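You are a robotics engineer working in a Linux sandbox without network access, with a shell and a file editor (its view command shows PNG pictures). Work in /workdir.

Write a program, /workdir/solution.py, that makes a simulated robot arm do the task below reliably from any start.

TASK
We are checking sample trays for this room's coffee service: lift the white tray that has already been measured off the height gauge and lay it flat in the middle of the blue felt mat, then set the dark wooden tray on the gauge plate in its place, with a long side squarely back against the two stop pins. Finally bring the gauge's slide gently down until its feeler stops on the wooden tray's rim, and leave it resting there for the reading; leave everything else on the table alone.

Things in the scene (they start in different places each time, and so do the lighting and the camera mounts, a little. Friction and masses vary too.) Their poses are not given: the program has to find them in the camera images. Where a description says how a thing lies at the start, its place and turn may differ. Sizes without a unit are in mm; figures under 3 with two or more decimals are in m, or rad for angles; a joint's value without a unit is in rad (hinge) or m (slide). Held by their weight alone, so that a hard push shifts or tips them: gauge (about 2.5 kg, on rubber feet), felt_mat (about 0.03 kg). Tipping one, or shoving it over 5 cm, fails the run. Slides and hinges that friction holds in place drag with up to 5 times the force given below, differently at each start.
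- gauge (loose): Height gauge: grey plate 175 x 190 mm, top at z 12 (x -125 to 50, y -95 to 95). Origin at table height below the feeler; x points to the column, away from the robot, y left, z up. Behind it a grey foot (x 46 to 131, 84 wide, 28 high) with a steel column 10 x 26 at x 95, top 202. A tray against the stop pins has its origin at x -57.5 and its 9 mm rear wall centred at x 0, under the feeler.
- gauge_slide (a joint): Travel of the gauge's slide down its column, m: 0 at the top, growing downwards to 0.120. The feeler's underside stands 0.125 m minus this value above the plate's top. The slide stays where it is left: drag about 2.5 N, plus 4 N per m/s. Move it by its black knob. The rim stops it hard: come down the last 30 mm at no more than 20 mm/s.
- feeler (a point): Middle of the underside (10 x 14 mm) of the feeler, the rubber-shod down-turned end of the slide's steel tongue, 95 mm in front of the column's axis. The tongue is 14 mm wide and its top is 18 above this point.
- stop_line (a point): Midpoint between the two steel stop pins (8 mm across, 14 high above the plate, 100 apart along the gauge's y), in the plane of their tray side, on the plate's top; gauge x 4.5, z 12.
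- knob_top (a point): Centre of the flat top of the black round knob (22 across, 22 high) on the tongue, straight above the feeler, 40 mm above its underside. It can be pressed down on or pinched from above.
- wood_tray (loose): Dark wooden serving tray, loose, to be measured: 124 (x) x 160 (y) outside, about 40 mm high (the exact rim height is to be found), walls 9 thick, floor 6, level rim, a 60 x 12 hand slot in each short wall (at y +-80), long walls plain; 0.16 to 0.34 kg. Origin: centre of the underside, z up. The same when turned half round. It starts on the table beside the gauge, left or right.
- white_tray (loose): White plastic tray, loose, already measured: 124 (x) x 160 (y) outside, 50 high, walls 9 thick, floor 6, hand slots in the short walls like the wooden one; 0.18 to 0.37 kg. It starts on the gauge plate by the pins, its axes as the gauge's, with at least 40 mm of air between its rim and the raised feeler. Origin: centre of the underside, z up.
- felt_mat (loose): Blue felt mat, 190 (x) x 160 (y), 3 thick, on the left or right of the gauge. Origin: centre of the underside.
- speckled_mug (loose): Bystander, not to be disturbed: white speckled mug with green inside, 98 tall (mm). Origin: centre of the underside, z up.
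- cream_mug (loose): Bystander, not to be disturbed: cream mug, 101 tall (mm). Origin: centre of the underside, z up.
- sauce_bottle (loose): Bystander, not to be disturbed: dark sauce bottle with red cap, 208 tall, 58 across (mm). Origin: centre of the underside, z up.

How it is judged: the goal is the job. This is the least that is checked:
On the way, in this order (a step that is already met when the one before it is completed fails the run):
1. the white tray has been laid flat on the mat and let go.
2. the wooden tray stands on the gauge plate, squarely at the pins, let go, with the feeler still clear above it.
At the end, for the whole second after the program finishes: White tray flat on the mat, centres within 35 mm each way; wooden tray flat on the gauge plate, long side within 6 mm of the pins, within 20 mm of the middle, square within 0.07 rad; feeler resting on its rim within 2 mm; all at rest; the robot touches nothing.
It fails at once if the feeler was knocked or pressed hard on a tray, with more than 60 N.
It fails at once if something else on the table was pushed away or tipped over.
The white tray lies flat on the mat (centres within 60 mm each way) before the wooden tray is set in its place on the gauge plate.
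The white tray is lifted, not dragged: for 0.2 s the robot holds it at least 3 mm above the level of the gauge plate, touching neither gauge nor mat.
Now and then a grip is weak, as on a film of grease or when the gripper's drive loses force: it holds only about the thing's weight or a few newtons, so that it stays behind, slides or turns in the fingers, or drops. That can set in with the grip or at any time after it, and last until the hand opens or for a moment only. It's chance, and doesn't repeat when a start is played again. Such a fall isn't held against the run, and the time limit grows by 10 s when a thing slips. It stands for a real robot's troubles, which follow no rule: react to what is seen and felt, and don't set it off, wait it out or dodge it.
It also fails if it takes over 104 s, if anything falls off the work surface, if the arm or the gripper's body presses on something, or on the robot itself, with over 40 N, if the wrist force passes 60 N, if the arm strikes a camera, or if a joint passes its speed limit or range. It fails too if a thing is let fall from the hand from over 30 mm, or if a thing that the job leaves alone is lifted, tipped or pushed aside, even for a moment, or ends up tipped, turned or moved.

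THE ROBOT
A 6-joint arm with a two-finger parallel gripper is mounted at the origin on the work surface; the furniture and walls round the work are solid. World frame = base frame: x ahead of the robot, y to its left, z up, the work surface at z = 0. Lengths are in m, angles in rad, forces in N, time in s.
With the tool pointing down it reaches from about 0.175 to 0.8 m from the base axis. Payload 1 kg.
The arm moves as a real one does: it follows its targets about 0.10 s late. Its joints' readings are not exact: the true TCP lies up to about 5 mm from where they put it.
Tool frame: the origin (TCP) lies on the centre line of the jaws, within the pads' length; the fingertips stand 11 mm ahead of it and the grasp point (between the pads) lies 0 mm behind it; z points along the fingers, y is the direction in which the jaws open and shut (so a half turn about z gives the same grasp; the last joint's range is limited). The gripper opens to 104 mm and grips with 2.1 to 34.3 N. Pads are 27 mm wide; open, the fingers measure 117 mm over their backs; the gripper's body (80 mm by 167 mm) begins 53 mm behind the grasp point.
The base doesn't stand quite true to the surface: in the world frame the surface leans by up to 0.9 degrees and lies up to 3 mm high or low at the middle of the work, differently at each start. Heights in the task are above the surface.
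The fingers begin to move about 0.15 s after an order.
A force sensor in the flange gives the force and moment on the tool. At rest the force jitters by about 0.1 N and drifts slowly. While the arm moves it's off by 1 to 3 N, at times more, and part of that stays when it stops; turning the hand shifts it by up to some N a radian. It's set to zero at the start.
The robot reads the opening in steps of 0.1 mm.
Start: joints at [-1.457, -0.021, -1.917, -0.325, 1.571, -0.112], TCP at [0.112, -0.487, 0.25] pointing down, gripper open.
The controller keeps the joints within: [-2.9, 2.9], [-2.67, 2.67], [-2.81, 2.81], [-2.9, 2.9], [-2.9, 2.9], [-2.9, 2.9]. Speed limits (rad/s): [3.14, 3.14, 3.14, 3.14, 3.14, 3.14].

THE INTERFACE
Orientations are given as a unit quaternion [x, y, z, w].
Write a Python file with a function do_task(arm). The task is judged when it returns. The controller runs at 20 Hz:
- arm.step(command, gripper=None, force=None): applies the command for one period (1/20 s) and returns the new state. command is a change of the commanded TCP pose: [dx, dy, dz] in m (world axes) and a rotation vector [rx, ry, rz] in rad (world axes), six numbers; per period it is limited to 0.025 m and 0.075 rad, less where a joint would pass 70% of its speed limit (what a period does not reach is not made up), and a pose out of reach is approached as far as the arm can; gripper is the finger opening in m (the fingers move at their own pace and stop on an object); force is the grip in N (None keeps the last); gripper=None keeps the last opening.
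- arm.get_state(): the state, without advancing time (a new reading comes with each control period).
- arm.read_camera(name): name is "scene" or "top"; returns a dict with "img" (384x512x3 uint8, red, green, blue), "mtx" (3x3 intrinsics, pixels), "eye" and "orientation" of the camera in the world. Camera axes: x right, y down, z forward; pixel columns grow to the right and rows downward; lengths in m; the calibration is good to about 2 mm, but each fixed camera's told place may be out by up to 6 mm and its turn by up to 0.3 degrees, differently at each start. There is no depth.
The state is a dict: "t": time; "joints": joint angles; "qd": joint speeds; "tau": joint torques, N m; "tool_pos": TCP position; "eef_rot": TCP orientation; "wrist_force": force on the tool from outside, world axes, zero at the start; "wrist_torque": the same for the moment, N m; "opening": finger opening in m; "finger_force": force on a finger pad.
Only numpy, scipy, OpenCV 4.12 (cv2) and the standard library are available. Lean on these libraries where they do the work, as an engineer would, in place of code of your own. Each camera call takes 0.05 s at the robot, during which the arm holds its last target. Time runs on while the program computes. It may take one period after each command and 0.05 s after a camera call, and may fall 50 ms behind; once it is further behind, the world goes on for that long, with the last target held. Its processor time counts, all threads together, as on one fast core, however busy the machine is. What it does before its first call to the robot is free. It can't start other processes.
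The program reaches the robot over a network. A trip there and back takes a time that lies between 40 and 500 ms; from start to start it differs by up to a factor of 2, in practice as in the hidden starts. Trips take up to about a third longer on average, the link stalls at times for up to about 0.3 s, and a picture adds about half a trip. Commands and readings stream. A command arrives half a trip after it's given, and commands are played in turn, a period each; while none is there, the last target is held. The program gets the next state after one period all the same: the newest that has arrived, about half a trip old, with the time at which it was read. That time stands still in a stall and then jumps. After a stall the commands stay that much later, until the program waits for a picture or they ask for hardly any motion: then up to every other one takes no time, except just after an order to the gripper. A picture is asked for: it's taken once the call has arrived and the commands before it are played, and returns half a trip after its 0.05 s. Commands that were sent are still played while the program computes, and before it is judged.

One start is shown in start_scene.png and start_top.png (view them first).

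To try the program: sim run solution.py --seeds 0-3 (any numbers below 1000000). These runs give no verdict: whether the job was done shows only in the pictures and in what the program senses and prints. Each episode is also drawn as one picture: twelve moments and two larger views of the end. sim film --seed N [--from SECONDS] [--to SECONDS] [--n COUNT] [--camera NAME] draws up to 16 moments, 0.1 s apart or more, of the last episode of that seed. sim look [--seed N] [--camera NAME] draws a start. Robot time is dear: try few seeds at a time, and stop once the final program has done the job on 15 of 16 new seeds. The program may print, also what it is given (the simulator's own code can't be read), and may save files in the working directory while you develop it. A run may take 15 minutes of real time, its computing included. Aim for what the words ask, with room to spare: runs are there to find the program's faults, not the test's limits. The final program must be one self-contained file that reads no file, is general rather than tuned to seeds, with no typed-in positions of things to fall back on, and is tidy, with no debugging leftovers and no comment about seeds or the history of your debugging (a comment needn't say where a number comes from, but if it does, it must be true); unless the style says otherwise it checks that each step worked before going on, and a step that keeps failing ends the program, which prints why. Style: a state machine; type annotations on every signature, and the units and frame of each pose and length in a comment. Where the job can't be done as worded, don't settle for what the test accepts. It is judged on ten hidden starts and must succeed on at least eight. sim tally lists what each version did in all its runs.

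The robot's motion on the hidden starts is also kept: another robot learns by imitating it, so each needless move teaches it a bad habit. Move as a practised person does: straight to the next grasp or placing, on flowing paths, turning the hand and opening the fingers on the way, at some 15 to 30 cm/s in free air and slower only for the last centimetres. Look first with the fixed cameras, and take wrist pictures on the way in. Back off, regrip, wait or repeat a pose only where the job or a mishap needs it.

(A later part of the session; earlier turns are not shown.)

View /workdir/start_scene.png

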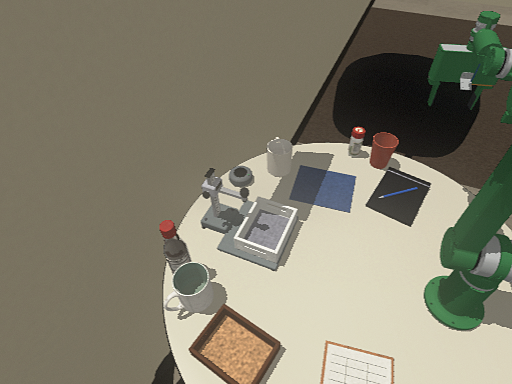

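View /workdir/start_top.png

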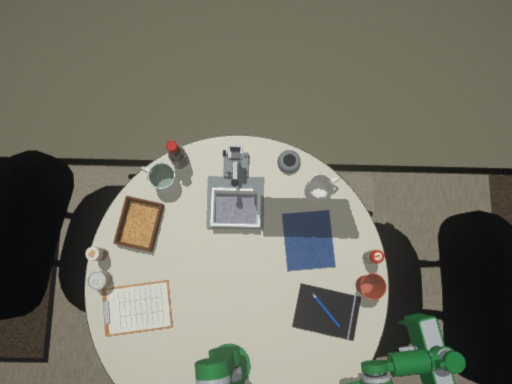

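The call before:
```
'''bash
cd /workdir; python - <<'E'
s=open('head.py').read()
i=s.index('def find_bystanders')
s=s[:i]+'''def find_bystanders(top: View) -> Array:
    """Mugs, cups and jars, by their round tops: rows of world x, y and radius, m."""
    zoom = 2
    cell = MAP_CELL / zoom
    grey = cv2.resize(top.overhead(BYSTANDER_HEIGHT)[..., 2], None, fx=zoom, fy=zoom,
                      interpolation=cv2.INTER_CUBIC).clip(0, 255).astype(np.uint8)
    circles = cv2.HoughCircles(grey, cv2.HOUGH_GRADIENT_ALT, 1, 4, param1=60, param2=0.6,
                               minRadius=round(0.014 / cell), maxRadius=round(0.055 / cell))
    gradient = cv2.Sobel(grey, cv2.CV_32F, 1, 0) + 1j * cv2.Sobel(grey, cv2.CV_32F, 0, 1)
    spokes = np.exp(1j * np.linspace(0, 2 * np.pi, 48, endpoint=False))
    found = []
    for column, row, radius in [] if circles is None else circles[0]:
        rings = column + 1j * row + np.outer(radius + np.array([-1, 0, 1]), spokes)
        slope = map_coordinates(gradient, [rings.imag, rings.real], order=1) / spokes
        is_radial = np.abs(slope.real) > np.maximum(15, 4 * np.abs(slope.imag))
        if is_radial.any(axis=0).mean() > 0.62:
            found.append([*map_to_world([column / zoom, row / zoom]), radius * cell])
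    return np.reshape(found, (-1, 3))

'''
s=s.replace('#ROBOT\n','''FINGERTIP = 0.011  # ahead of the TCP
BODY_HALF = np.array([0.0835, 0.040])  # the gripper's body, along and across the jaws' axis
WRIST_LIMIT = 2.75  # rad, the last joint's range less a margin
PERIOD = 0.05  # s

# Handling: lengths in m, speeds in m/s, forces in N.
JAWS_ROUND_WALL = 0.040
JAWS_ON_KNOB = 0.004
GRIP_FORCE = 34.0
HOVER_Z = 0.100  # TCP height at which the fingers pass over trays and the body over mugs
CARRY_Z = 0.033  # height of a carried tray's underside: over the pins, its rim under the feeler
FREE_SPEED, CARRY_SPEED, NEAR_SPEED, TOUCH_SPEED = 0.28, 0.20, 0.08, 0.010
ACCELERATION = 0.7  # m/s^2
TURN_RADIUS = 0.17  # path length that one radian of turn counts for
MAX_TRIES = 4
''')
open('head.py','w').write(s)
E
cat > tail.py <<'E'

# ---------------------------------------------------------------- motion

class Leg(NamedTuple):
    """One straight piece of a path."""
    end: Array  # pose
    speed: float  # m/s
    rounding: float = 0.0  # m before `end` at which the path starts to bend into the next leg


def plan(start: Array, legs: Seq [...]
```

View /workdir/pics/z.png

```text
seed 0: ran (33.69 s, 0.18 s of it while the program computed)
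  peaks (forces smoothed over 0.04 s; joint_speed as a share of its limit): {'wrist_N': 25.51, 'joint_speed': 0.49}
     placed? white tray True [ 0.4 -0.7  0. ] yaw -0.001 [0.8, 0.54] gauge moved [0. 0. 0. 0.]
     placed? wooden tray True [ 0.9 -0.1  0. ] yaw -0.000 [0.83, 0.65] gauge moved [ 0.1 -0.2  0.   1.9]
    True rim 0.037 felt 0.049430659334327214
    survey@0.0 grasp@0.0 carry@4.8 set_down@6.7 release@9.3 grasp@10.2 carry@13.9 set_down@16.4 push_to_pins@19.9 release@23.2 lower_feeler@24.1
seed 0 drawn, picture: /workdir/pics/film_25_0.png
1 run
grasp 0.88 [ 113.0 -485.0  246.2] lead [ 0.4  0.8 -0.2] F [-0.1 -0.1  0.1] T [ 0.8 -1.1 -0.4] 103.7 0.0 j6 -0.11
grasp 1.07 [ 113.0 -485.0  246.1] lead [ 6.2 12.1 -2.9] F [ 0.2  0.1  0.1] T [-2.2 -1.1 -0.9] 103.7 0.0 j6 -0.11
grasp 1.21 [ 112.9 -485.0  246.6] lead [19.2 37.2 -9.3] F [ 0.4  0.0 -0.1] T [-1.3 -0.4  1.6] 103.7 0.0 j6 -0.11
grasp 1.33 [ 114.8 -478.3  245.9] lead [ 35.5  66.2 -17.2] F [-1.0 -0.4 -0.1] T [-3.8  1.6 -0.2] 86.0 0.0 j6 -0.10
grasp 1.48 [ 125.1 -458.3  241.6] lead [ 43.9  82.5 -21.5] F [-0.5 -0.4  0.1] T [-2.2  4.2 -0.9] 48.2 0.0 j6 -0.06
grasp 1.62 [ 142.4 -425.3  233.9] lead [ 45.3  85.9 -22.5] F [ 0.2  0.7  1.0] T [ 1.3  1.3 -0.7] 40.3 0.0 j6 0.02
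grasp 1.77 [ 161.5 -389.0  225.3] lead [ 44.9  85.9 -22.6] F [-0.2  0.8 -0.3] T [-3.1 -0.3 -1.7] 40.0 0.0 j6 0.10
grasp 1.97 [ 181.7 -350.1  216.1] lead [ 43.4  83.5 -22.1] F [ 0.7 -1.9 -0.0] T [ -3.0 -10.4  -0.3] 40.0 0.0 j6 0.20
grasp 2.08 [ 193.5 -326.4  210.5] lead [ 50.2  96.1 -25.1] F [ 0.4 -0.5 -0.2] T [-1.4  0.2 -0.5] 40.0 0.0 j6 0.27
grasp 2.24 [ 215.0 -285.9  200.8] lead [ 47.5  91.9 -24.1] F [ 1.1 -1.1  0.3] T [ 0.3 -1.1 -0.3] 40.0 0.0 j6 0.40
grasp 2.40 [ 235.0 -247.2  191.7] lead [ 46.1  89.7 -23.7] F [ 1.0 -0.4 -0.9] T [ 0.1 -3.1  0.1] 40.0 0.0 j6 0.53
grasp 2.56 [ 255.1 -208.3  182.6] lead [ 44.7  87.2 -23.2] F [ 1.0 -0.5  0.5] T [-1.9 -3.7 -0.9] 40.0 0.0 j6 0.68
grasp 2.69 [ 269.9 -179.0  175.3] lead [ 48.6  94.2 -24.7] F [ 0.5 -1.1 -0.3] T [-2.9 -4.1 -1.1] 40.0 0.0 j6 0.80
grasp 2.85 [ 289.7 -140.6  166.8] lead [ 47.5  92.2 -24.8] F [ 1.7 -1.8  0.5] T [-1.3 -5.3 -0.4] 40.0 0.0 j6 0.95
grasp 3.01 [ 309.5 -101.8  157.7] lead [ 46.3  89.8 -24.4] F [ 0.0 -2.1  0.1] T [-1.7 -3.5 -0.5] 40.0 0.0 j6 1.11
grasp 3.15 [326.0 -66.9 148.1] lead [ 48.5  91.3 -23.5] F [ 2.1 -0.4 -1.0] T [-1.2 -3.8 -0.2] 40.0 0.0 j6 1.26
grasp 3.30 [344.2 -30.7 139.3] lead [ 47.5  88.6 -22.6] F [ 1.9 -1.4 -0.8] T [-2.1 -3.8 -0.5] 40.0 0.0 j6 1.40
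grasp 3.42 [359.6  -0.6 132.2] lead [ 42.5  78.8 -22.5] F [ 1.4 -1.3  0.4] T [-4.1 -5.2 -0.6] 40.0 0.0 j6 1.51
grasp 3.61 [ 381.8   43.1  122.0] lead [ 24.2  42.5 -28.2] F [ 2.1 -0.6 -2.0] T [-3.5 -7.3 -0.4] 40.0 0.0 j6 1.66
grasp 3.75 [ 394.5   68.2  115.6] lead [ 11.5  17.6 -43.4] F [ 2.5 -0.7 -0.7] T [ 1.9 -9.7 -0.4] 40.0 0.0 j6 1.74
grasp 3.92 [ 402.1   82.2  103.0] lead [  3.9   3.5 -43.0] F [ 2.2 -0.5 -1.0] T [-0.7 -4.0  0.2] 40.0 0.0 j6 1.79
grasp 4.05 [ 404.2   84.3   85.0] lead [  1.8   1.4 -36.6] F [ 2.6 -0.9 -0.4] T [-0.1 -7.4  1.2] 40.0 0.0 j6 1.79
grasp 4.21 [ 404.1   84.3   68.6] lead [  1.9   1.5 -22.6] F [ 3.2 -1.1  0.1] T [-0.9 -8.9  0.2] 40.0 0.0 j6 1.79
grasp 4.33 [ 404.3   84.1   59.3] lead [  1.7   1.6 -13.3] F [ 1.6 -0.9 -0.3] T [-1.6 -5.8  0.4] 40.0 0.0 j6 1.79
grasp 4.50 [ 404.2   84.0   50.1] lead [ 1.8  1.7 -4.1] F [ 2.7 -1.2  0.0] T [-3.9 -9.0 -0.1] 40.0 0.0 j6 1.79
grasp 4.66 [ 404.5   84.0   49.5] lead [ 1.4  1.7 -3.5] F [ 2.3 -1.2  0.3] T [-2.9 -7.1  0.8] 28.4 0.0 j6 1.79
carry 4.80 [ 404.8   83.6   49.6] lead [ 0.7  2.2 -2.9] F [ 2.3 -0.9 -0.1] T [  0.9 -23.4  -0.3] 8.8 34.0 j6 1.79
carry 4.96 [ 404.9   83.4   49.6] lead [-4.5  3.1  6.3] F [ 1.8 -0.6  0.3] T [ -3.1 -20.6   0.5] 8.8 34.0 j6 1.79
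carry 5.11 [ 404.9   83.4   49.6] lead [-12.2   8.8  16.3] F [ 2.3 -0.8  0.5] T [ -3.6 -35.6   1.0] 8.8 34.0 j6 1.79
carry 5.26 [ 399.9   83.0   52.9] lead [-16.2  27.9  14.1] F [ 2.5 -1.3 -3.7] T [  5.2  12.5   1.8] 8.8 34.0 j6 1.79
carry 5.42 [ 393.6   84.7   64.4] lead [-21.8  53.1   2.6] F [ 2.1 -1.3 -3.8] T [-3.6  7.4 -0.8] 8.8 34.0 j6 1.80
carry 5.52 [ 388.8   92.6   68.5] lead [-28.9  72.1  -1.5] F [ 2.1 -2.8 -1.9] T [-7.5  3.1 -0.2] 8.8 34.0 j6 1.82
carry 5.72 [ 374.4  125.2   69.2] lead [-26.5  66.6  -2.2] F [ 3.1 -2.3 -2.5] T [-2.3  7.0 -0.5] 8.8 34.0 j6 1.89
carry 5.85 [ 363.1  150.6   69.2] lead [-27.2  68.1  -2.2] F [ 2.3 -0.8 -3.4] T [ 1.8  9.2  0.6] 8.8 34.0 j6 1.95
carry 5.99 [ 351.3  175.9   69.1] lead [-27.3  69.8  -2.1] F [ 3.4 -0.2 -2.9] T [ 1.6  6.6  1.2] 8.8 34.0 j6 2.01
carry 6.12 [ 340.5  197.9   68.9] lead [-26.7  70.9  -1.9] F [ 2.1 -1.0 -3.2] T [-2.4  8.3 -0.8] 8.8 34.0 j6 2.06
carry 6.31 [ 325.3  232.1   69.0] lead [-15.7  46.3  -7.1] F [ 1.2 -1.7 -3.2] T [ 0.6  9.6  0.5] 8.8 34.0 j6 2.15
carry 6.46 [ 313.8  257.7   69.1] lead [ -4.7  21.5 -19.7] F [ 1.7 -0.7 -3.5] T [  5.5  12.0   1.5] 8.8 34.0 j6 2.21
carry 6.61 [ 307.5  273.0   67.3] lead [  1.7   6.2 -22.1] F [ 1.6 -0.4 -3.0] T [ 6.8 12.5 -0.6] 8.8 34.0 j6 2.24
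set_dow 6.76 [ 307.6  277.2   57.8] lead [  1.6   2.0 -13.8] F [ 1.6 -0.7 -2.6] T [ 3.2  9.2  0.5] 8.8 34.0 j6 2.25
set_dow 6.90 [ 307.7  277.1   49.8] lead [ 1.4  2.1 -7.3] F [ 1.6 -1.0 -2.0] T [-0.1 11.1  0.2] 8.8 34.0 j6 2.25
set_dow 7.07 [ 308.2  277.3   48.2] lead [ 1.0  2.0 -7.2] F [ 1.7 -0.8 -2.8] T [ 0.2  9.5  1.6] 8.8 34.0 j6 2.25
set_dow 7.20 [ 308.1  277.1   46.8] lead [ 1.1  2.1 -7.3] F [ 2.1 -0.2 -3.0] T [ 3.7  9.7  1.1] 8.8 34.0 j6 2.25
set_dow 7.36 [ 308.0  277.0   45.1] lead [ 1.2  2.2 -7.1] F [ 2.2 -1.0 -3.0] T [  0.9  10.9   0.3] 8.8 34.0 j6 2.25
set_dow 7.50 [ 308.0  277.0   43.7] lead [ 1.2  2.2 -7.2] F [ 2.5 -0.9 -2.8] T [ 1.9  8.2  1.2] 8.8 34.0 j6 2.25
set_dow 7.66 [ 308.2  277.1   42.3] lead [ 0.9  2.1 -7.3] F [ 2.3 -0.4 -2.1] T [ 5.6 -0.0 -0.3] 8.8 34.0 j6 2.25
set_dow 7.82 [ 309.2  277.5   41.8] lead [-0.0  1.7 -8.3] F [ 0.7 -1.1  4.9] T [-24.6  27.3  -1.2] 8.8 34.0 j6 2.26
set_dow 7.95 [ 310.1  278.1   41.8] lead [-0.9  1.1 -7.9] F [-1.5 -2.2 12.3] T [-62.9  79.5  -5.9] 8.8 34.0 j6 2.26
set_dow 8.12 [ 311.5  278.7   41.7] lead [-2.3  0.5 -7.2] F [-2.2 -2.0 16.4] T [-75.5  96.9 -11.1] 8.8 34.0 j6 2.26
set_dow 8.27 [ 311.8  278.9   41.7] lead [-2.7  0.3 -6.3] F [-2.8 -2.5 17.5] T [-83.8 109.6  -9.9] 8.8 34.1 j6 2.26
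set_dow 8.40 [ 311.8  278.9   41.8] lead [-2.6  0.3 -5.5] F [-1.2 -1.8 14.8] T [-61.4  77.9 -10.9] 8.8 34.0 j6 2.26
set_dow 8.56 [ 311.7  278.7   41.8] lead [-2.5  0.5 -5.0] F [ 3.3  1.2  7.3] T [  0.0 -10.0   0.7] 8.8 34.0 j6 2.26
set_dow 8.68 [ 311.4  278.2   41.8] lead [-2.2  1.0 -4.7] F [ 3.2  0.2  4.5] T [  6.2 -16.7  -0.1] 8.8 34.0 j6 2.25
set_dow 8.82 [ 311.0  277.8   41.8] lead [-1.8  1.4 -4.4] F [ 3.1  0.5  3.6] T [  8.2 -17.4   4.9] 8.8 34.0 j6 2.25
set_dow 9.00 [ 310.3  277.2   41.8] lead [-1.1  2.0 -4.1] F [ 3.3 -0.0  4.9] T [ 13.8 -28.2   6.4] 8.8 34.0 j6 2.25
set_dow 9.15 [ 309.9  276.9   41.8] lead [-0.7  2.3 -3.8] F [ 3.4  0.0  4.6] T [ 18.5 -36.7   5.7] 8.8 34.0 j6 2.25
set_dow 9.32 [ 309.5  276.7   41.8] lead [-0.3  2.5 -3.5] F [ 3.5  0.1  4.8] T [ 24.1 -43.8   5.6] 8.8 34.0 j6 2.25
grasp 10.25 [ 305.3  277.0   40.3] lead [ 3.8  2.3 -1.0] F [ 1.8 -0.8 -0.1] T [-1.0 -7.8  0.5] 40.0 0.0 j6 2.25
grasp 10.43 [ 305.8  277.3   40.6] lead [  3.4   2.0  11.7] F [ 2.3 -0.9 -0.1] T [-2.4 -6.4  1.0] 40.0 0.0 j6 2.25
grasp 10.58 [ 305.9  277.3   40.8] lead [  3.4   1.2  37.9] F [ 2.1 -0.7 -0.5] T [ 0.6 -6.3  0.1] 40.0 0.0 j6 2.25
grasp 10.73 [ 306.0  277.1   49.5] lead [ 3.9 -8.6 46.0] F [ 2.2 -1.2 -1.3] T [ 0.6 -4.6  0.4] 40.0 0.0 j6 2.25
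grasp 10.89 [ 306.7  277.0   74.3] lead [  4.9 -31.8  26.5] F [ 2.8 -1.4 -0.2] T [ 0.0 -7.9 -0.9] 40.0 0.0 j6 2.25
grasp 11.01 [ 307.1  273.2   91.5] lead [  7.3 -66.3  10.0] F [ 1.9 -0.9 -0.3] T [ 0.7 -4.0 -0.3] 40.0 0.0 j6 2.25
grasp 11.18 [ 309.9  253.1  104.2] lead [  7.5 -87.6  -1.8] F [ 1.6  0.5 -1.1] T [ 3.1 -7.1 -0.0] 40.0 0.0 j6 2.22
grasp 11.33 [ 312.4  218.7  105.5] lead [  7.9 -94.6  -2.2] F [ 1.4 -0.6 -0.3] T [ 1.1 -7.5  0.8] 40.0 0.0 j6 2.17
grasp 11.49 [ 315.8  175.3  106.4] lead [  7.5 -92.5  -2.2] F [ 2.3 -0.1 -2.2] T [-0.7 -8.7  1.6] 40.0 0.0 j6 2.10
grasp 11.62 [ 318.8  138.0  107.2] lead [  7.5 -96.5  -2.1] F [ 2.3 -1.8  0.6] T [-3.9 -7.2 -0.5] 40.0 0.0 j6 2.03
grasp 11.75 [ 321.4  103.5  107.9] lead [   7.8 -103.4   -2.0] F [ 3.4 -2.5  0.0] T [ -1.2 -10.4   0.5] 40.0 0.0 j6 1.97
grasp 11.93 [ 325.2   52.9  109.0] lead [  7.0 -94.1  -2.2] F [ 5.0 -2.5 -0.1] T [ -3.1 -12.0   1.4] 40.0 0.0 j6 1.86
grasp 12.09 [ 328.0    9.3  109.6] lead [  7.1 -91.8  -1.9] F [ 4.5 -1.5 -0.7] T [ -4.0 -10.9  -0.0] 40.0 0.0 j6 1.77
grasp 12.18 [328.9 -15.7 109.4] lead [   9.2 -108.1   -0.9] F [ 4.3 -1.7  0.2] T [ -3.8 -12.7   1.4] 40.0 0.0 j6 1.72
grasp 12.38 [332.9 -68.4 110.6] lead [  7.9 -92.1  -1.3] F [ 3.7 -1.8 -1.1] T [ -6.0 -13.2   2.1] 40.0 0.0 j6 1.62
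grasp 12.53 [ 336.2 -111.9  111.6] lead [  6.1 -69.7  -7.4] F [ 4.1 -0.1  0.4] T [ -6.4 -13.4   2.5] 40.0 0.0 j6 1.55
grasp 12.68 [ 338.4 -150.0  112.5] lead [  4.4 -40.3 -25.7] F [ 4.0 -3.0 -0.4] T [ -8.3 -14.7   1.4] 40.0 0.0 j6 1.50
grasp 12.79 [ 339.9 -172.9  111.8] lead [  3.0 -17.7 -51.7] F [ 3.6 -3.3 -0.3] T [-17.8 -11.2   1.4] 40.0 0.0 j6 1.48
grasp 12.97 [ 341.5 -190.3   99.2] lead [  1.4  -0.3 -53.5] F [ 5.3 -3.3  0.4] T [ -8.5 -15.6   1.7] 40.0 0.0 j6 1.46
grasp 13.12 [ 342.7 -194.1   76.8] lead [  0.2   3.5 -43.1] F [ 4.3 -3.4  0.7] T [-10.1 -15.1   3.5] 40.0 0.0 j6 1.45
grasp 13.29 [ 342.2 -193.9   54.7] lead [  0.7   3.2 -27.7] F [ 4.7 -3.1 -0.5] T [ -9.6 -14.6   1.5] 40.0 0.0 j6 1.45
grasp 13.41 [ 342.7 -193.8   45.2] lead [  0.2   3.1 -18.2] F [ 4.6 -2.7 -0.0] T [ -8.2 -13.8   1.5] 40.0 0.0 j6 1.45
grasp 13.59 [ 343.4 -192.0   32.8] lead [-0.5  1.4 -5.8] F [ 5.3 -2.9 -0.5] T [ -6.5 -19.6   2.1] 40.0 0.0 j6 1.45
grasp 13.71 [ 342.7 -192.7   31.1] lead [ 0.2  2.1 -4.1] F [ 4.7 -3.3 -0.1] T [ -8.5 -15.7   1.1] 40.0 0.0 j6 1.45
grasp 13.88 [ 342.3 -193.0   30.9] lead [ 0.6  2.4 -3.9] F [ 5.3 -2.9 -0.9] T [-14.5 -25.0   2.0] 8.8 34.0 j6 1.45
carry 14.02 [ 342.2 -193.1   30.8] lead [ 0.7  2.5  3.7] F [ 4.5 -2.4  0.4] T [-14.2 -24.4   2.6] 8.8 34.0 j6 1.45
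carry 14.17 [ 342.1 -193.2   30.7] lead [  0.8   2.5  15.7] F [ 4.3 -1.9  1.0] T [-12.9 -20.2   0.9] 8.8 34.0 j6 1.45
carry 14.33 [ 340.6 -192.4   32.3] lead [  2.8   5.5  25.7] F [ 4.7 -3.0 -2.9] T [-0.2 -2.7  1.4] 8.8 34.0 j6 1.45
carry 14.46 [ 339.6 -191.6   40.4] lead [  6.0  20.7  19.6] F [ 4.5 -3.3 -2.9] T [-3.2 -3.6  1.9] 8.8 34.0 j6 1.45
carry 14.62 [ 339.3 -190.9   53.8] lead [  9.8  46.5   6.2] F [ 4.6 -3.5 -2.5] T [-3.9 -6.6  0.3] 8.8 34.0 j6 1.45
carry 14.79 [ 342.6 -181.5   62.7] lead [10.3 64.1 -2.7] F [ 4.7 -4.1 -1.5] T [-11.9  -7.6   0.9] 8.8 34.0 j6 1.46
carry 14.90 [ 345.1 -164.6   62.9] lead [11.6 74.2 -2.9] F [ 3.5 -3.7 -2.8] T [-5.9 -3.9  0.6] 8.8 34.0 j6 1.48
carry 15.08 [ 349.8 -130.9   62.8] lead [10.8 67.4 -2.8] F [ 3.5 -1.6 -2.2] T [-2.7 -3.4  0.9] 8.8 34.0 j6 1.51
carry 15.23 [ 354.1 -102.5   62.8] lead [10.4 65.9 -2.8] F [ 4.6 -2.2 -2.8] T [-1.4 -4.0  0.9] 8.8 34.0 j6 1.54
carry 15.38 [357.8 -76.1  62.9] lead [10.8 66.3 -2.9] F [ 3.6 -3.1 -2.0] T [-2.5 -0.4 -0.1] 8.8 34.0 j6 1.58
carry 15.54 [362.0 -47.3  62.9] lead [10.7 64.4 -2.9] F [ 3.2 -2.8 -2.1] T [-3.7 -0.9 -0.5] 8.8 34.0 j6 1.62
carry 15.67 [364.3 -24.7  62.6] lead [12.7 68.6 -2.6] F [ 4.2 -2.0 -2.9] T [-1.0  1.5  1.5] 8.8 34.0 j6 1.65
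carry 15.82 [ 368.0    2.1   62.6] lead [12.9 66.5 -2.6] F [ 3.2 -1.7 -2.1] T [-2.0 -0.1  1.1] 8.8 34.0 j6 1.68
carry 15.95 [ 371.6   25.9   62.7] lead [13.5 54.5 -4.3] F [ 2.9 -1.2 -2.3] T [-1.8  1.1 -0.6] 8.8 34.0 j6 1.72
carry 16.13 [ 376.5   58.0   62.7] lead [ 18.3  22.7 -11.4] F [ 3.0 -1.1 -2.8] T [ 2.8  3.2  2.0] 8.8 34.0 j6 1.76
carry 16.26 [ 379.3   73.6   62.4] lead [ 18.6   6.6 -15.1] F [ 2.3 -0.9 -2.3] T [ 5.3  4.8  0.6] 8.8 34.0 j6 1.78
set_dow 16.40 [ 386.6   79.3   58.8] lead [ 11.4   0.9 -12.3] F [ 1.5 -1.4 -1.9] T [ 2.4  4.1  0.0] 8.8 34.0 j6 1.78
set_dow 16.57 [ 395.4   78.7   51.9] lead [ 2.6  1.5 -6.9] F [ 2.5 -1.0 -2.4] T [-1.0 -0.3  0.3] 8.8 34.0 j6 1.78
set_dow 16.73 [ 396.5   77.8   50.2] lead [ 1.5  2.3 -6.7] F [ 2.2 -0.5 -2.5] T [-1.0  3.5  1.0] 8.8 34.0 j6 1.78
set_dow 16.86 [ 396.7   78.4   49.3] lead [ 1.2  1.7 -7.3] F [ 2.5 -0.4 -2.0] T [ 10.5   5.7   2.3] 8.8 34.0 j6 1.78
set_dow 17.03 [ 397.2   78.1   47.8] lead [ 0.8  2.1 -7.3] F [ 2.3 -1.1 -1.4] T [ 1.0  3.3 -0.2] 8.8 34.0 j6 1.78
set_dow 17.19 [ 397.6   78.0   46.4] lead [ 0.4  2.2 -7.4] F [ 2.5 -0.9 -2.0] T [ 1.5  4.2  0.5] 8.8 34.0 j6 1.78
set_dow 17.32 [ 398.2   77.9   45.6] lead [-0.2  2.3 -8.1] F [ 1.9 -1.1 -0.9] T [-3.9 -8.8 -1.1] 8.9 29.6 j6 1.78
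set_dow 17.48 [ 398.9   77.9   44.8] lead [-0.9  2.3 -8.8] F [ 1.7 -1.5  2.4] T [-5.8  1.2 -0.8] 8.9 29.5 j6 1.78
set_dow 17.61 [ 398.8   77.8   43.4] lead [-0.9  2.4 -8.9] F [ 2.8 -0.4  2.4] T [ -1.2 -22.5   0.6] 8.9 29.5 j6 1.78
set_dow 17.75 [ 398.3   77.2   41.5] lead [-0.3  3.0 -8.5] F [ 3.0 -0.6  2.9] T [ -1.1 -33.3   2.8] 8.9 29.5 j6 1.78
set_dow 17.93 [ 397.7   77.2   39.1] lead [ 0.3  3.0 -7.6] F [ 3.8 -0.8  3.4] T [ -6.0 -46.2   1.8] 8.9 29.5 j6 1.78
set_dow 18.08 [ 397.4   77.1   37.4] lead [ 0.6  3.1 -7.4] F [ 4.0 -0.7  3.1] T [ -5.1 -49.4   2.3] 8.9 29.5 j6 1.78
set_dow 18.24 [ 397.2   77.0   35.6] lead [ 0.7  3.2 -7.1] F [ 2.9 -1.5  2.6] T [ -7.4 -48.9   2.1] 8.9 29.5 j6 1.78
set_dow 18.38 [ 397.2   76.9   34.2] lead [ 0.8  3.2 -7.2] F [ 2.7 -1.2  4.5] T [ -9.5 -39.1   2.3] 8.9 30.1 j6 1.78
set_dow 18.53 [ 398.1   77.5   33.9] lead [-0.1  2.7 -6.5] F [-0.2 -1.8 13.2] T [-13.2  24.7  -0.1] 8.9 30.2 j6 1.78
set_dow 18.68 [ 399.1   77.8   33.8] lead [-1.2  2.4 -5.6] F [-1.3 -1.4 14.9] T [-10.0  54.7  -2.7] 8.9 29.7 j6 1.79
set_dow 18.81 [ 399.7   77.9   33.7] lead [-1.7  2.3 -4.6] F [-1.2 -1.7 17.0] T [-9.4 62.6 -4.3] 8.9 29.6 j6 1.79
set_dow 18.98 [ 399.7   77.9   33.8] lead [-1.7  2.3 -3.7] F [ 1.1 -1.5 13.4] T [-4.2 19.5 -1.6] 8.9 29.3 j6 1.78
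set_dow 19.09 [ 399.7   77.9   33.8] lead [-1.7  2.3 -3.1] F [ 4.2 -1.4  9.1] T [ -1.3 -33.7  -0.4] 8.9 28.7 j6 1.78
set_dow 19.26 [ 398.9   77.7   33.9] lead [-1.0  2.5 -2.8] F [ 4.1 -0.5  7.2] T [  5.6 -55.0   0.9] 8.9 29.5 j6 1.78
set_dow 19.43 [ 398.1   77.5   34.0] lead [-0.1  2.7 -2.5] F [ 3.8 -0.8  4.5] T [  0.5 -60.3   1.0] 8.9 29.3 j6 1.78
set_dow 19.57 [ 397.5   77.4   34.1] lead [ 0.4  2.8 -2.3] F [ 4.2 -0.9  4.0] T [  1.1 -61.8   1.7] 8.9 29.4 j6 1.78
set_dow 19.72 [ 396.7   77.3   34.1] lead [ 1.2  2.9 -2.0] F [ 3.4 -1.0  3.3] T [ -1.4 -59.2   0.2] 8.9 29.5 j6 1.78
set_dow 19.87 [ 396.2   77.4   34.2] lead [ 1.8  2.8 -1.8] F [ 3.2 -1.4  1.7] T [ -5.2 -56.2   0.6] 8.9 29.5 j6 1.78
push_to 20.00 [ 396.1   77.5   34.5] lead [ 2.9  2.6 -2.1] F [ 3.3 -0.9  1.4] T [ -4.3 -49.4   1.1] 8.9 29.4 j6 1.78
push_to 20.19 [ 396.0   77.5   34.8] lead [ 4.1  2.4 -2.4] F [ 3.2 -1.2  0.7] T [ -7.9 -36.2  -4.2] 8.9 29.5 j6 1.78
push_to 20.33 [ 395.9   77.5   34.9] lead [ 5.2  2.2 -2.5] F [ 2.8 -1.3  0.5] T [-11.1 -32.5  -5.6] 8.9 29.5 j6 1.78
push_to 20.46 [ 396.5   77.7   35.1] lead [ 5.7  1.8 -2.8] F [ 2.5 -1.1 -0.6] T [ -5.9 -12.2  -1.1] 8.9 29.4 j6 1.78
push_to 20.61 [ 397.8   78.2   35.3] lead [ 5.3  1.3 -2.9] F [ 2.7 -0.9 -1.3] T [-4.2 -6.9 -0.8] 8.9 29.5 j6 1.78
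push_to 20.78 [ 399.3   79.0   35.4] lead [ 4.9  0.3 -3.0] F [ 1.9 -1.1 -1.5] T [-3.6 -2.2 -0.5] 8.9 29.5 j6 1.78
push_to 20.94 [ 400.8   78.8   35.5] lead [ 4.5  0.3 -3.1] F [ 1.9 -1.3 -2.2] T [ 1.2  1.6  0.1] 8.9 29.5 j6 1.77
push_to 21.02 [ 401.5   78.1   35.5] lead [ 4.8  0.8 -3.1] F [ 2.1 -0.5 -1.8] T [ 2.9  0.1  0.2] 8.9 29.5 j6 1.77
push_to 21.23 [ 403.2   77.1   35.6] lead [ 4.1  1.7 -3.2] F [ 2.7 -0.9 -1.8] T [ 1.3  2.9  0.3] 8.9 29.5 j6 1.77
push_to 21.37 [ 404.2   76.7   35.7] lead [ 4.1  1.9 -3.3] F [ 2.1 -0.6 -1.7] T [-0.0  3.4  0.3] 8.9 29.5 j6 1.77
push_to 21.52 [ 405.4   76.5   35.7] lead [ 4.0  2.0 -3.3] F [ 2.2 -0.7 -2.3] T [ 0.9  3.7  1.6] 8.9 29.5 j6 1.77
push_to 21.69 [ 406.1   76.4   35.4] lead [ 4.3  1.9 -3.0] F [ 0.0 -0.6 -1.5] T [ 3.8 33.8 -5.3] 8.9 29.5 j6 1.78
push_to 21.83 [ 406.2   76.4   34.9] lead [ 4.4  1.9 -2.5] F [-4.1 -0.2  1.4] T [  1.5  87.9 -14.3] 8.9 29.6 j6 1.78
push_to 21.98 [ 406.2   76.4   34.4] lead [ 4.1  1.9 -2.0] F [-7.6 -0.4  3.1] T [  2.6 125.3 -13.9] 8.9 29.7 j6 1.78
push_to 22.11 [ 406.2   76.5   34.1] lead [ 3.5  1.9 -1.8] F [-11.2  -0.3   7.3] T [  4.5 194.2 -15.4] 8.9 29.8 j6 1.78
push_to 22.15 [ 406.2   76.5   34.1] lead [ 2.9  2.0 -1.8] F [-11.6  -0.1   7.3] T [  4.4 191.3 -15.6] 8.9 29.6 j6 1.78
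push_to 22.44 [ 406.2   76.5   34.1] lead [ 2.2  2.1 -1.8] F [-11.1  -0.2   7.3] T [  4.0 192.4 -15.9] 8.9 29.5 j6 1.78
push_to 22.59 [ 406.2   76.5   34.1] lead [ 1.6  2.2 -1.8] F [-11.1  -0.2   7.7] T [  5.9 193.5 -14.7] 8.9 29.5 j6 1.78
push_to 22.73 [ 406.2   76.5   34.2] lead [ 1.0  2.3 -1.8] F [-9.3 -0.3  4.9] T [  6.6 156.4 -14.4] 8.9 29.5 j6 1.78
push_to 22.87 [ 406.2   76.5   34.3] lead [ 0.6  2.4 -1.9] F [-6.1  0.4  2.8] T [ 10.3 112.3 -13.8] 8.9 29.4 j6 1.78
push_to 23.01 [ 406.2   76.5   34.6] lead [ 0.3  2.4 -2.2] F [-5.2 -0.1  2.4] T [  6.6  91.4 -14.9] 8.9 29.4 j6 1.78
push_to 23.19 [ 406.2   76.4   35.0] lead [ 0.0  2.5 -2.6] F [-2.7 -0.5  0.7] T [  7.1  63.3 -15.0] 8.9 29.5 j6 1.78
release 24.06 [ 405.7   76.4   36.5] lead [ 0.4  2.6 -4.1] F [ 2.6 -1.1 -1.0] T [-1.9 -8.1  0.5] 40.0 0.0 j6 1.78
lower_f 24.31 [ 405.3   76.5   36.2] lead [ 0.8  2.4  4.1] F [ 2.7 -1.4 -0.5] T [ -2.3 -10.5  -0.2] 40.0 0.0 j6 1.78
lower_f 24.49 [ 405.2   76.6   36.1] lead [  0.9   2.4  27.6] F [ 2.9 -1.3 -0.2] T [-1.6 -8.8 -0.3] 40.0 0.0 j6 1.78
lower_f 24.65 [ 403.9   76.4   39.5] lead [  2.2   2.5  45.1] F [ 1.9 -0.8 -0.5] T [-1.4 -7.8 -0.4] 40.0 0.0 j6 1.78
lower_f 24.74 [ 403.7   76.3   47.0] lead [  2.4   2.7  43.0] F [ 2.0 -1.5 -0.7] T [-0.6 -9.0 -0.6] 40.0 0.0 j6 1.78
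lower_f 24.95 [ 404.1   76.5   77.3] lead [  2.0   2.5  20.6] F [ 2.4 -0.9 -0.4] T [-0.5 -6.9  0.4] 40.0 0.0 j6 1.78
lower_f 25.08 [ 404.3   76.4   90.2] lead [  1.7   2.6  31.3] F [ 2.5 -0.3 -0.9] T [-0.0 -7.4 -0.2] 40.0 0.0 j6 1.78
lower_f 25.23 [ 403.8   76.5   94.0] lead [  2.3   2.5  63.9] F [ 2.9 -2.0 -0.8] T [-1.8 -8.6  0.5] 40.0 0.0 j6 1.78
lower_f 25.41 [ 403.9   76.5  111.5] lead [  4.9   2.1  71.6] F [ 2.2  0.2 -1.2] T [-1.4 -8.6  1.3] 8.8 0.0 j6 1.78
lower_f 25.54 [ 404.2   76.5  138.8] lead [ 11.7   1.0  56.4] F [ 3.0 -1.3 -1.3] T [-2.1 -6.1  1.2] 4.3 0.0 j6 1.78
lower_f 25.71 [ 406.2   76.6  175.7] lead [23.1 -1.2 21.3] F [ 1.3 -0.5  0.3] T [ 0.9 -6.0 -0.3] 4.0 0.0 j6 1.76
lower_f 25.78 [ 408.0   76.7  186.2] lead [37.8 -3.8 10.8] F [ 2.0 -0.1  0.0] T [-2.0 -6.6  0.9] 4.0 0.0 j6 1.73
lower_f 26.00 [ 420.5   75.5  200.7] lead [41.9 -5.2 -3.7] F [ 0.2 -0.1  0.2] T [ 1.8 -2.9  0.0] 4.0 0.0 j6 1.55
lower_f 26.13 [ 427.4   72.8  200.7] lead [51.5 -5.0 -3.7] F [-0.3 -0.4 -0.7] T [ 0.1  3.4 -0.1] 4.0 0.0 j6 1.45
lower_f 26.30 [ 441.6   72.0  200.7] lead [53.8 -6.8 -3.7] F [-1.2  0.5 -0.9] T [ 1.3  6.8 -0.6] 4.0 0.0 j6 1.24
lower_f 26.45 [ 458.1   69.3  200.7] lead [51.7 -6.3 -3.7] F [-2.8 -0.4 -0.5] T [  1.8  10.9   0.8] 4.0 0.0 j6 1.01
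lower_f 26.61 [ 475.5   66.6  200.8] lead [42.6 -4.9 -4.1] F [-5.3  0.3  0.9] T [-0.3 17.4  3.2] 4.0 0.0 j6 0.77
lower_f 26.76 [ 492.0   64.2  200.8] lead [ 28.6  -2.9 -12.8] F [-7.1 -2.2 -1.0] T [-2.7 23.0  3.1] 4.0 0.0 j6 0.54
lower_f 26.90 [ 505.9   62.1  200.9] lead [ 14.8  -0.8 -23.2] F [-7.9 -2.4 -0.5] T [-7.7 24.0  5.5] 4.0 0.0 j6 0.34
lower_f 26.92 [ 507.2   61.9  200.9] lead [ 13.5  -0.6 -26.4] F [-7.6 -2.0 -0.7] T [-7.2 24.5  4.5] 4.0 0.0 j6 0.32
lower_f 27.20 [ 519.7   60.2  195.0] lead [  0.9   1.1 -23.5] F [-8.8 -3.7  0.8] T [-8.9 24.5  5.6] 4.0 0.0 j6 0.16
lower_f 27.33 [ 519.7   59.7  184.5] lead [  0.9   1.6 -16.0] F [-8.0 -2.9 -0.8] T [-9.9 28.8  5.6] 4.0 0.0 j6 0.16
lower_f 27.50 [ 519.8   59.3  179.0] lead [  0.9   2.0 -14.7] F [-8.1 -2.8  0.5] T [-8.7 27.1  5.4] 4.0 0.0 j6 0.16
lower_f 27.64 [ 519.8   59.2  176.3] lead [  0.8   2.2 -18.0] F [-10.5  -3.1   2.3] T [-8.5 65.5  6.6] 4.0 1.2 j6 0.16
lower_f 27.79 [ 519.8   59.2  173.4] lead [  0.8   2.2 -21.0] F [-10.2  -3.1   2.6] T [-5.8 62.0  7.2] 4.0 1.2 j6 0.16
lower_f 27.94 [ 519.8   59.2  169.5] lead [  0.8   2.2 -23.2] F [-10.3  -3.6   2.6] T [-2.0 60.9  6.8] 4.0 1.2 j6 0.16
lower_f 28.10 [ 519.8   59.2  163.2] lead [  0.9   2.1 -22.8] F [-8.9 -2.9  3.0] T [  1.9  49.4   6.1] 4.0 1.2 j6 0.16
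lower_f 28.24 [ 519.8   59.2  157.4] lead [  0.9   2.1 -23.1] F [-9.4 -2.6  1.9] T [  6.6  44.7   5.1] 4.0 1.2 j6 0.16
lower_f 28.40 [ 519.8   59.2  151.0] lead [  0.9   2.1 -20.3] F [-8.9 -2.3  3.0] T [ 11.8  38.4   5.5] 4.0 1.2 j6 0.16
lower_f 28.42 [ 519.8   59.2  150.4] lead [  0.9   2.1 -22.1] F [-9.6 -2.2  3.0] T [ 11.3  40.7   5.4] 4.0 1.2 j6 0.16
lower_f 28.67 [ 519.7   59.3  140.3] lead [  0.9   2.1 -14.7] F [-8.2 -1.6  2.4] T [ 20.8  33.1   6.5] 4.0 1.2 j6 0.16
lower_f 28.82 [ 519.7   59.3  135.5] lead [  1.0   2.1 -12.4] F [-8.7 -1.6  1.9] T [ 25.8  25.0   5.6] 4.0 1.1 j6 0.16
lower_f 28.99 [ 519.7   59.3  133.1] lead [  1.0   2.1 -12.5] F [-7.8 -1.6  2.6] T [ 29.1  26.2   5.2] 4.0 1.2 j6 0.16
lower_f 29.15 [ 519.7   59.2  130.4] lead [  1.0   2.1 -12.4] F [-7.7 -1.9  2.4] T [ 29.3  24.9   5.8] 4.0 1.2 j6 0.16
lower_f 29.26 [ 519.7   59.2  128.5] lead [  1.0   2.2 -13.1] F [-8.0 -1.2  2.3] T [ 32.1  22.4   5.5] 4.0 1.2 j6 0.16
lower_f 29.39 [ 519.7   59.1  126.2] lead [  1.0   2.2 -13.3] F [-8.3 -1.1  1.9] T [ 30.0  22.3   5.3] 4.0 1.2 j6 0.16
lower_f 29.59 [ 519.6   59.0  122.8] lead [  1.0   2.3 -12.5] F [-8.6 -1.0  2.3] T [ 32.0  22.0   6.2] 4.0 1.2 j6 0.16
lower_f 29.74 [ 519.6   59.0  120.2] lead [  1.1   2.4 -12.4] F [-7.2 -0.7  2.4] T [ 31.4  19.2   5.5] 4.0 1.2 j6 0.16
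lower_f 29.90 [ 519.6   59.0  117.5] lead [  1.1   2.4 -12.3] F [-7.9 -0.7  1.9] T [ 32.2  21.6   5.9] 4.0 1.2 j6 0.16
lower_f 30.03 [ 519.6   58.9  115.3] lead [  1.1   2.4 -11.8] F [-7.6 -1.6  2.5] T [ 29.5  20.3   6.3] 4.0 1.2 j6 0.16
lower_f 30.15 [ 519.6   58.9  113.3] lead [  1.1   2.4 -10.5] F [-7.9 -1.3  2.9] T [ 32.5  18.7   6.3] 4.0 1.2 j6 0.16
lower_f 30.36 [ 519.6   58.8  109.7] lead [ 1.1  2.5 -7.5] F [-7.6 -1.6  1.9] T [ 28.3  20.7   6.0] 4.0 1.2 j6 0.16
lower_f 30.51 [ 519.7   58.9  107.8] lead [ 1.0  2.5 -6.3] F [-10.8  -1.5   6.0] T [ 29.3  76.8   6.8] 4.0 3.0 j6 0.16
lower_f 30.59 [ 519.8   58.9  107.7] lead [ 0.9  2.5 -6.9] F [-13.1  -1.4   9.0] T [  30.3  126.5    7.4] 4.0 4.4 j6 0.16
lower_f 30.77 [ 519.9   58.9  107.5] lead [ 0.8  2.4  1.1] F [-17.3  -1.7  13.3] T [  28.1  195.9    7.8] 4.0 6.5 j6 0.16
lower_f 30.93 [ 520.0   58.9  107.4] lead [  0.7   2.4  24.1] F [-21.0  -1.8  17.6] T [  26.7  267.2    9.9] 4.0 8.6 j6 0.16
lower_f 31.07 [ 520.0   58.9  107.3] lead [  0.6   2.4  40.9] F [-23.8  -2.0  20.8] T [  24.9  320.1   10.1] 4.0 10.2 j6 0.16
```

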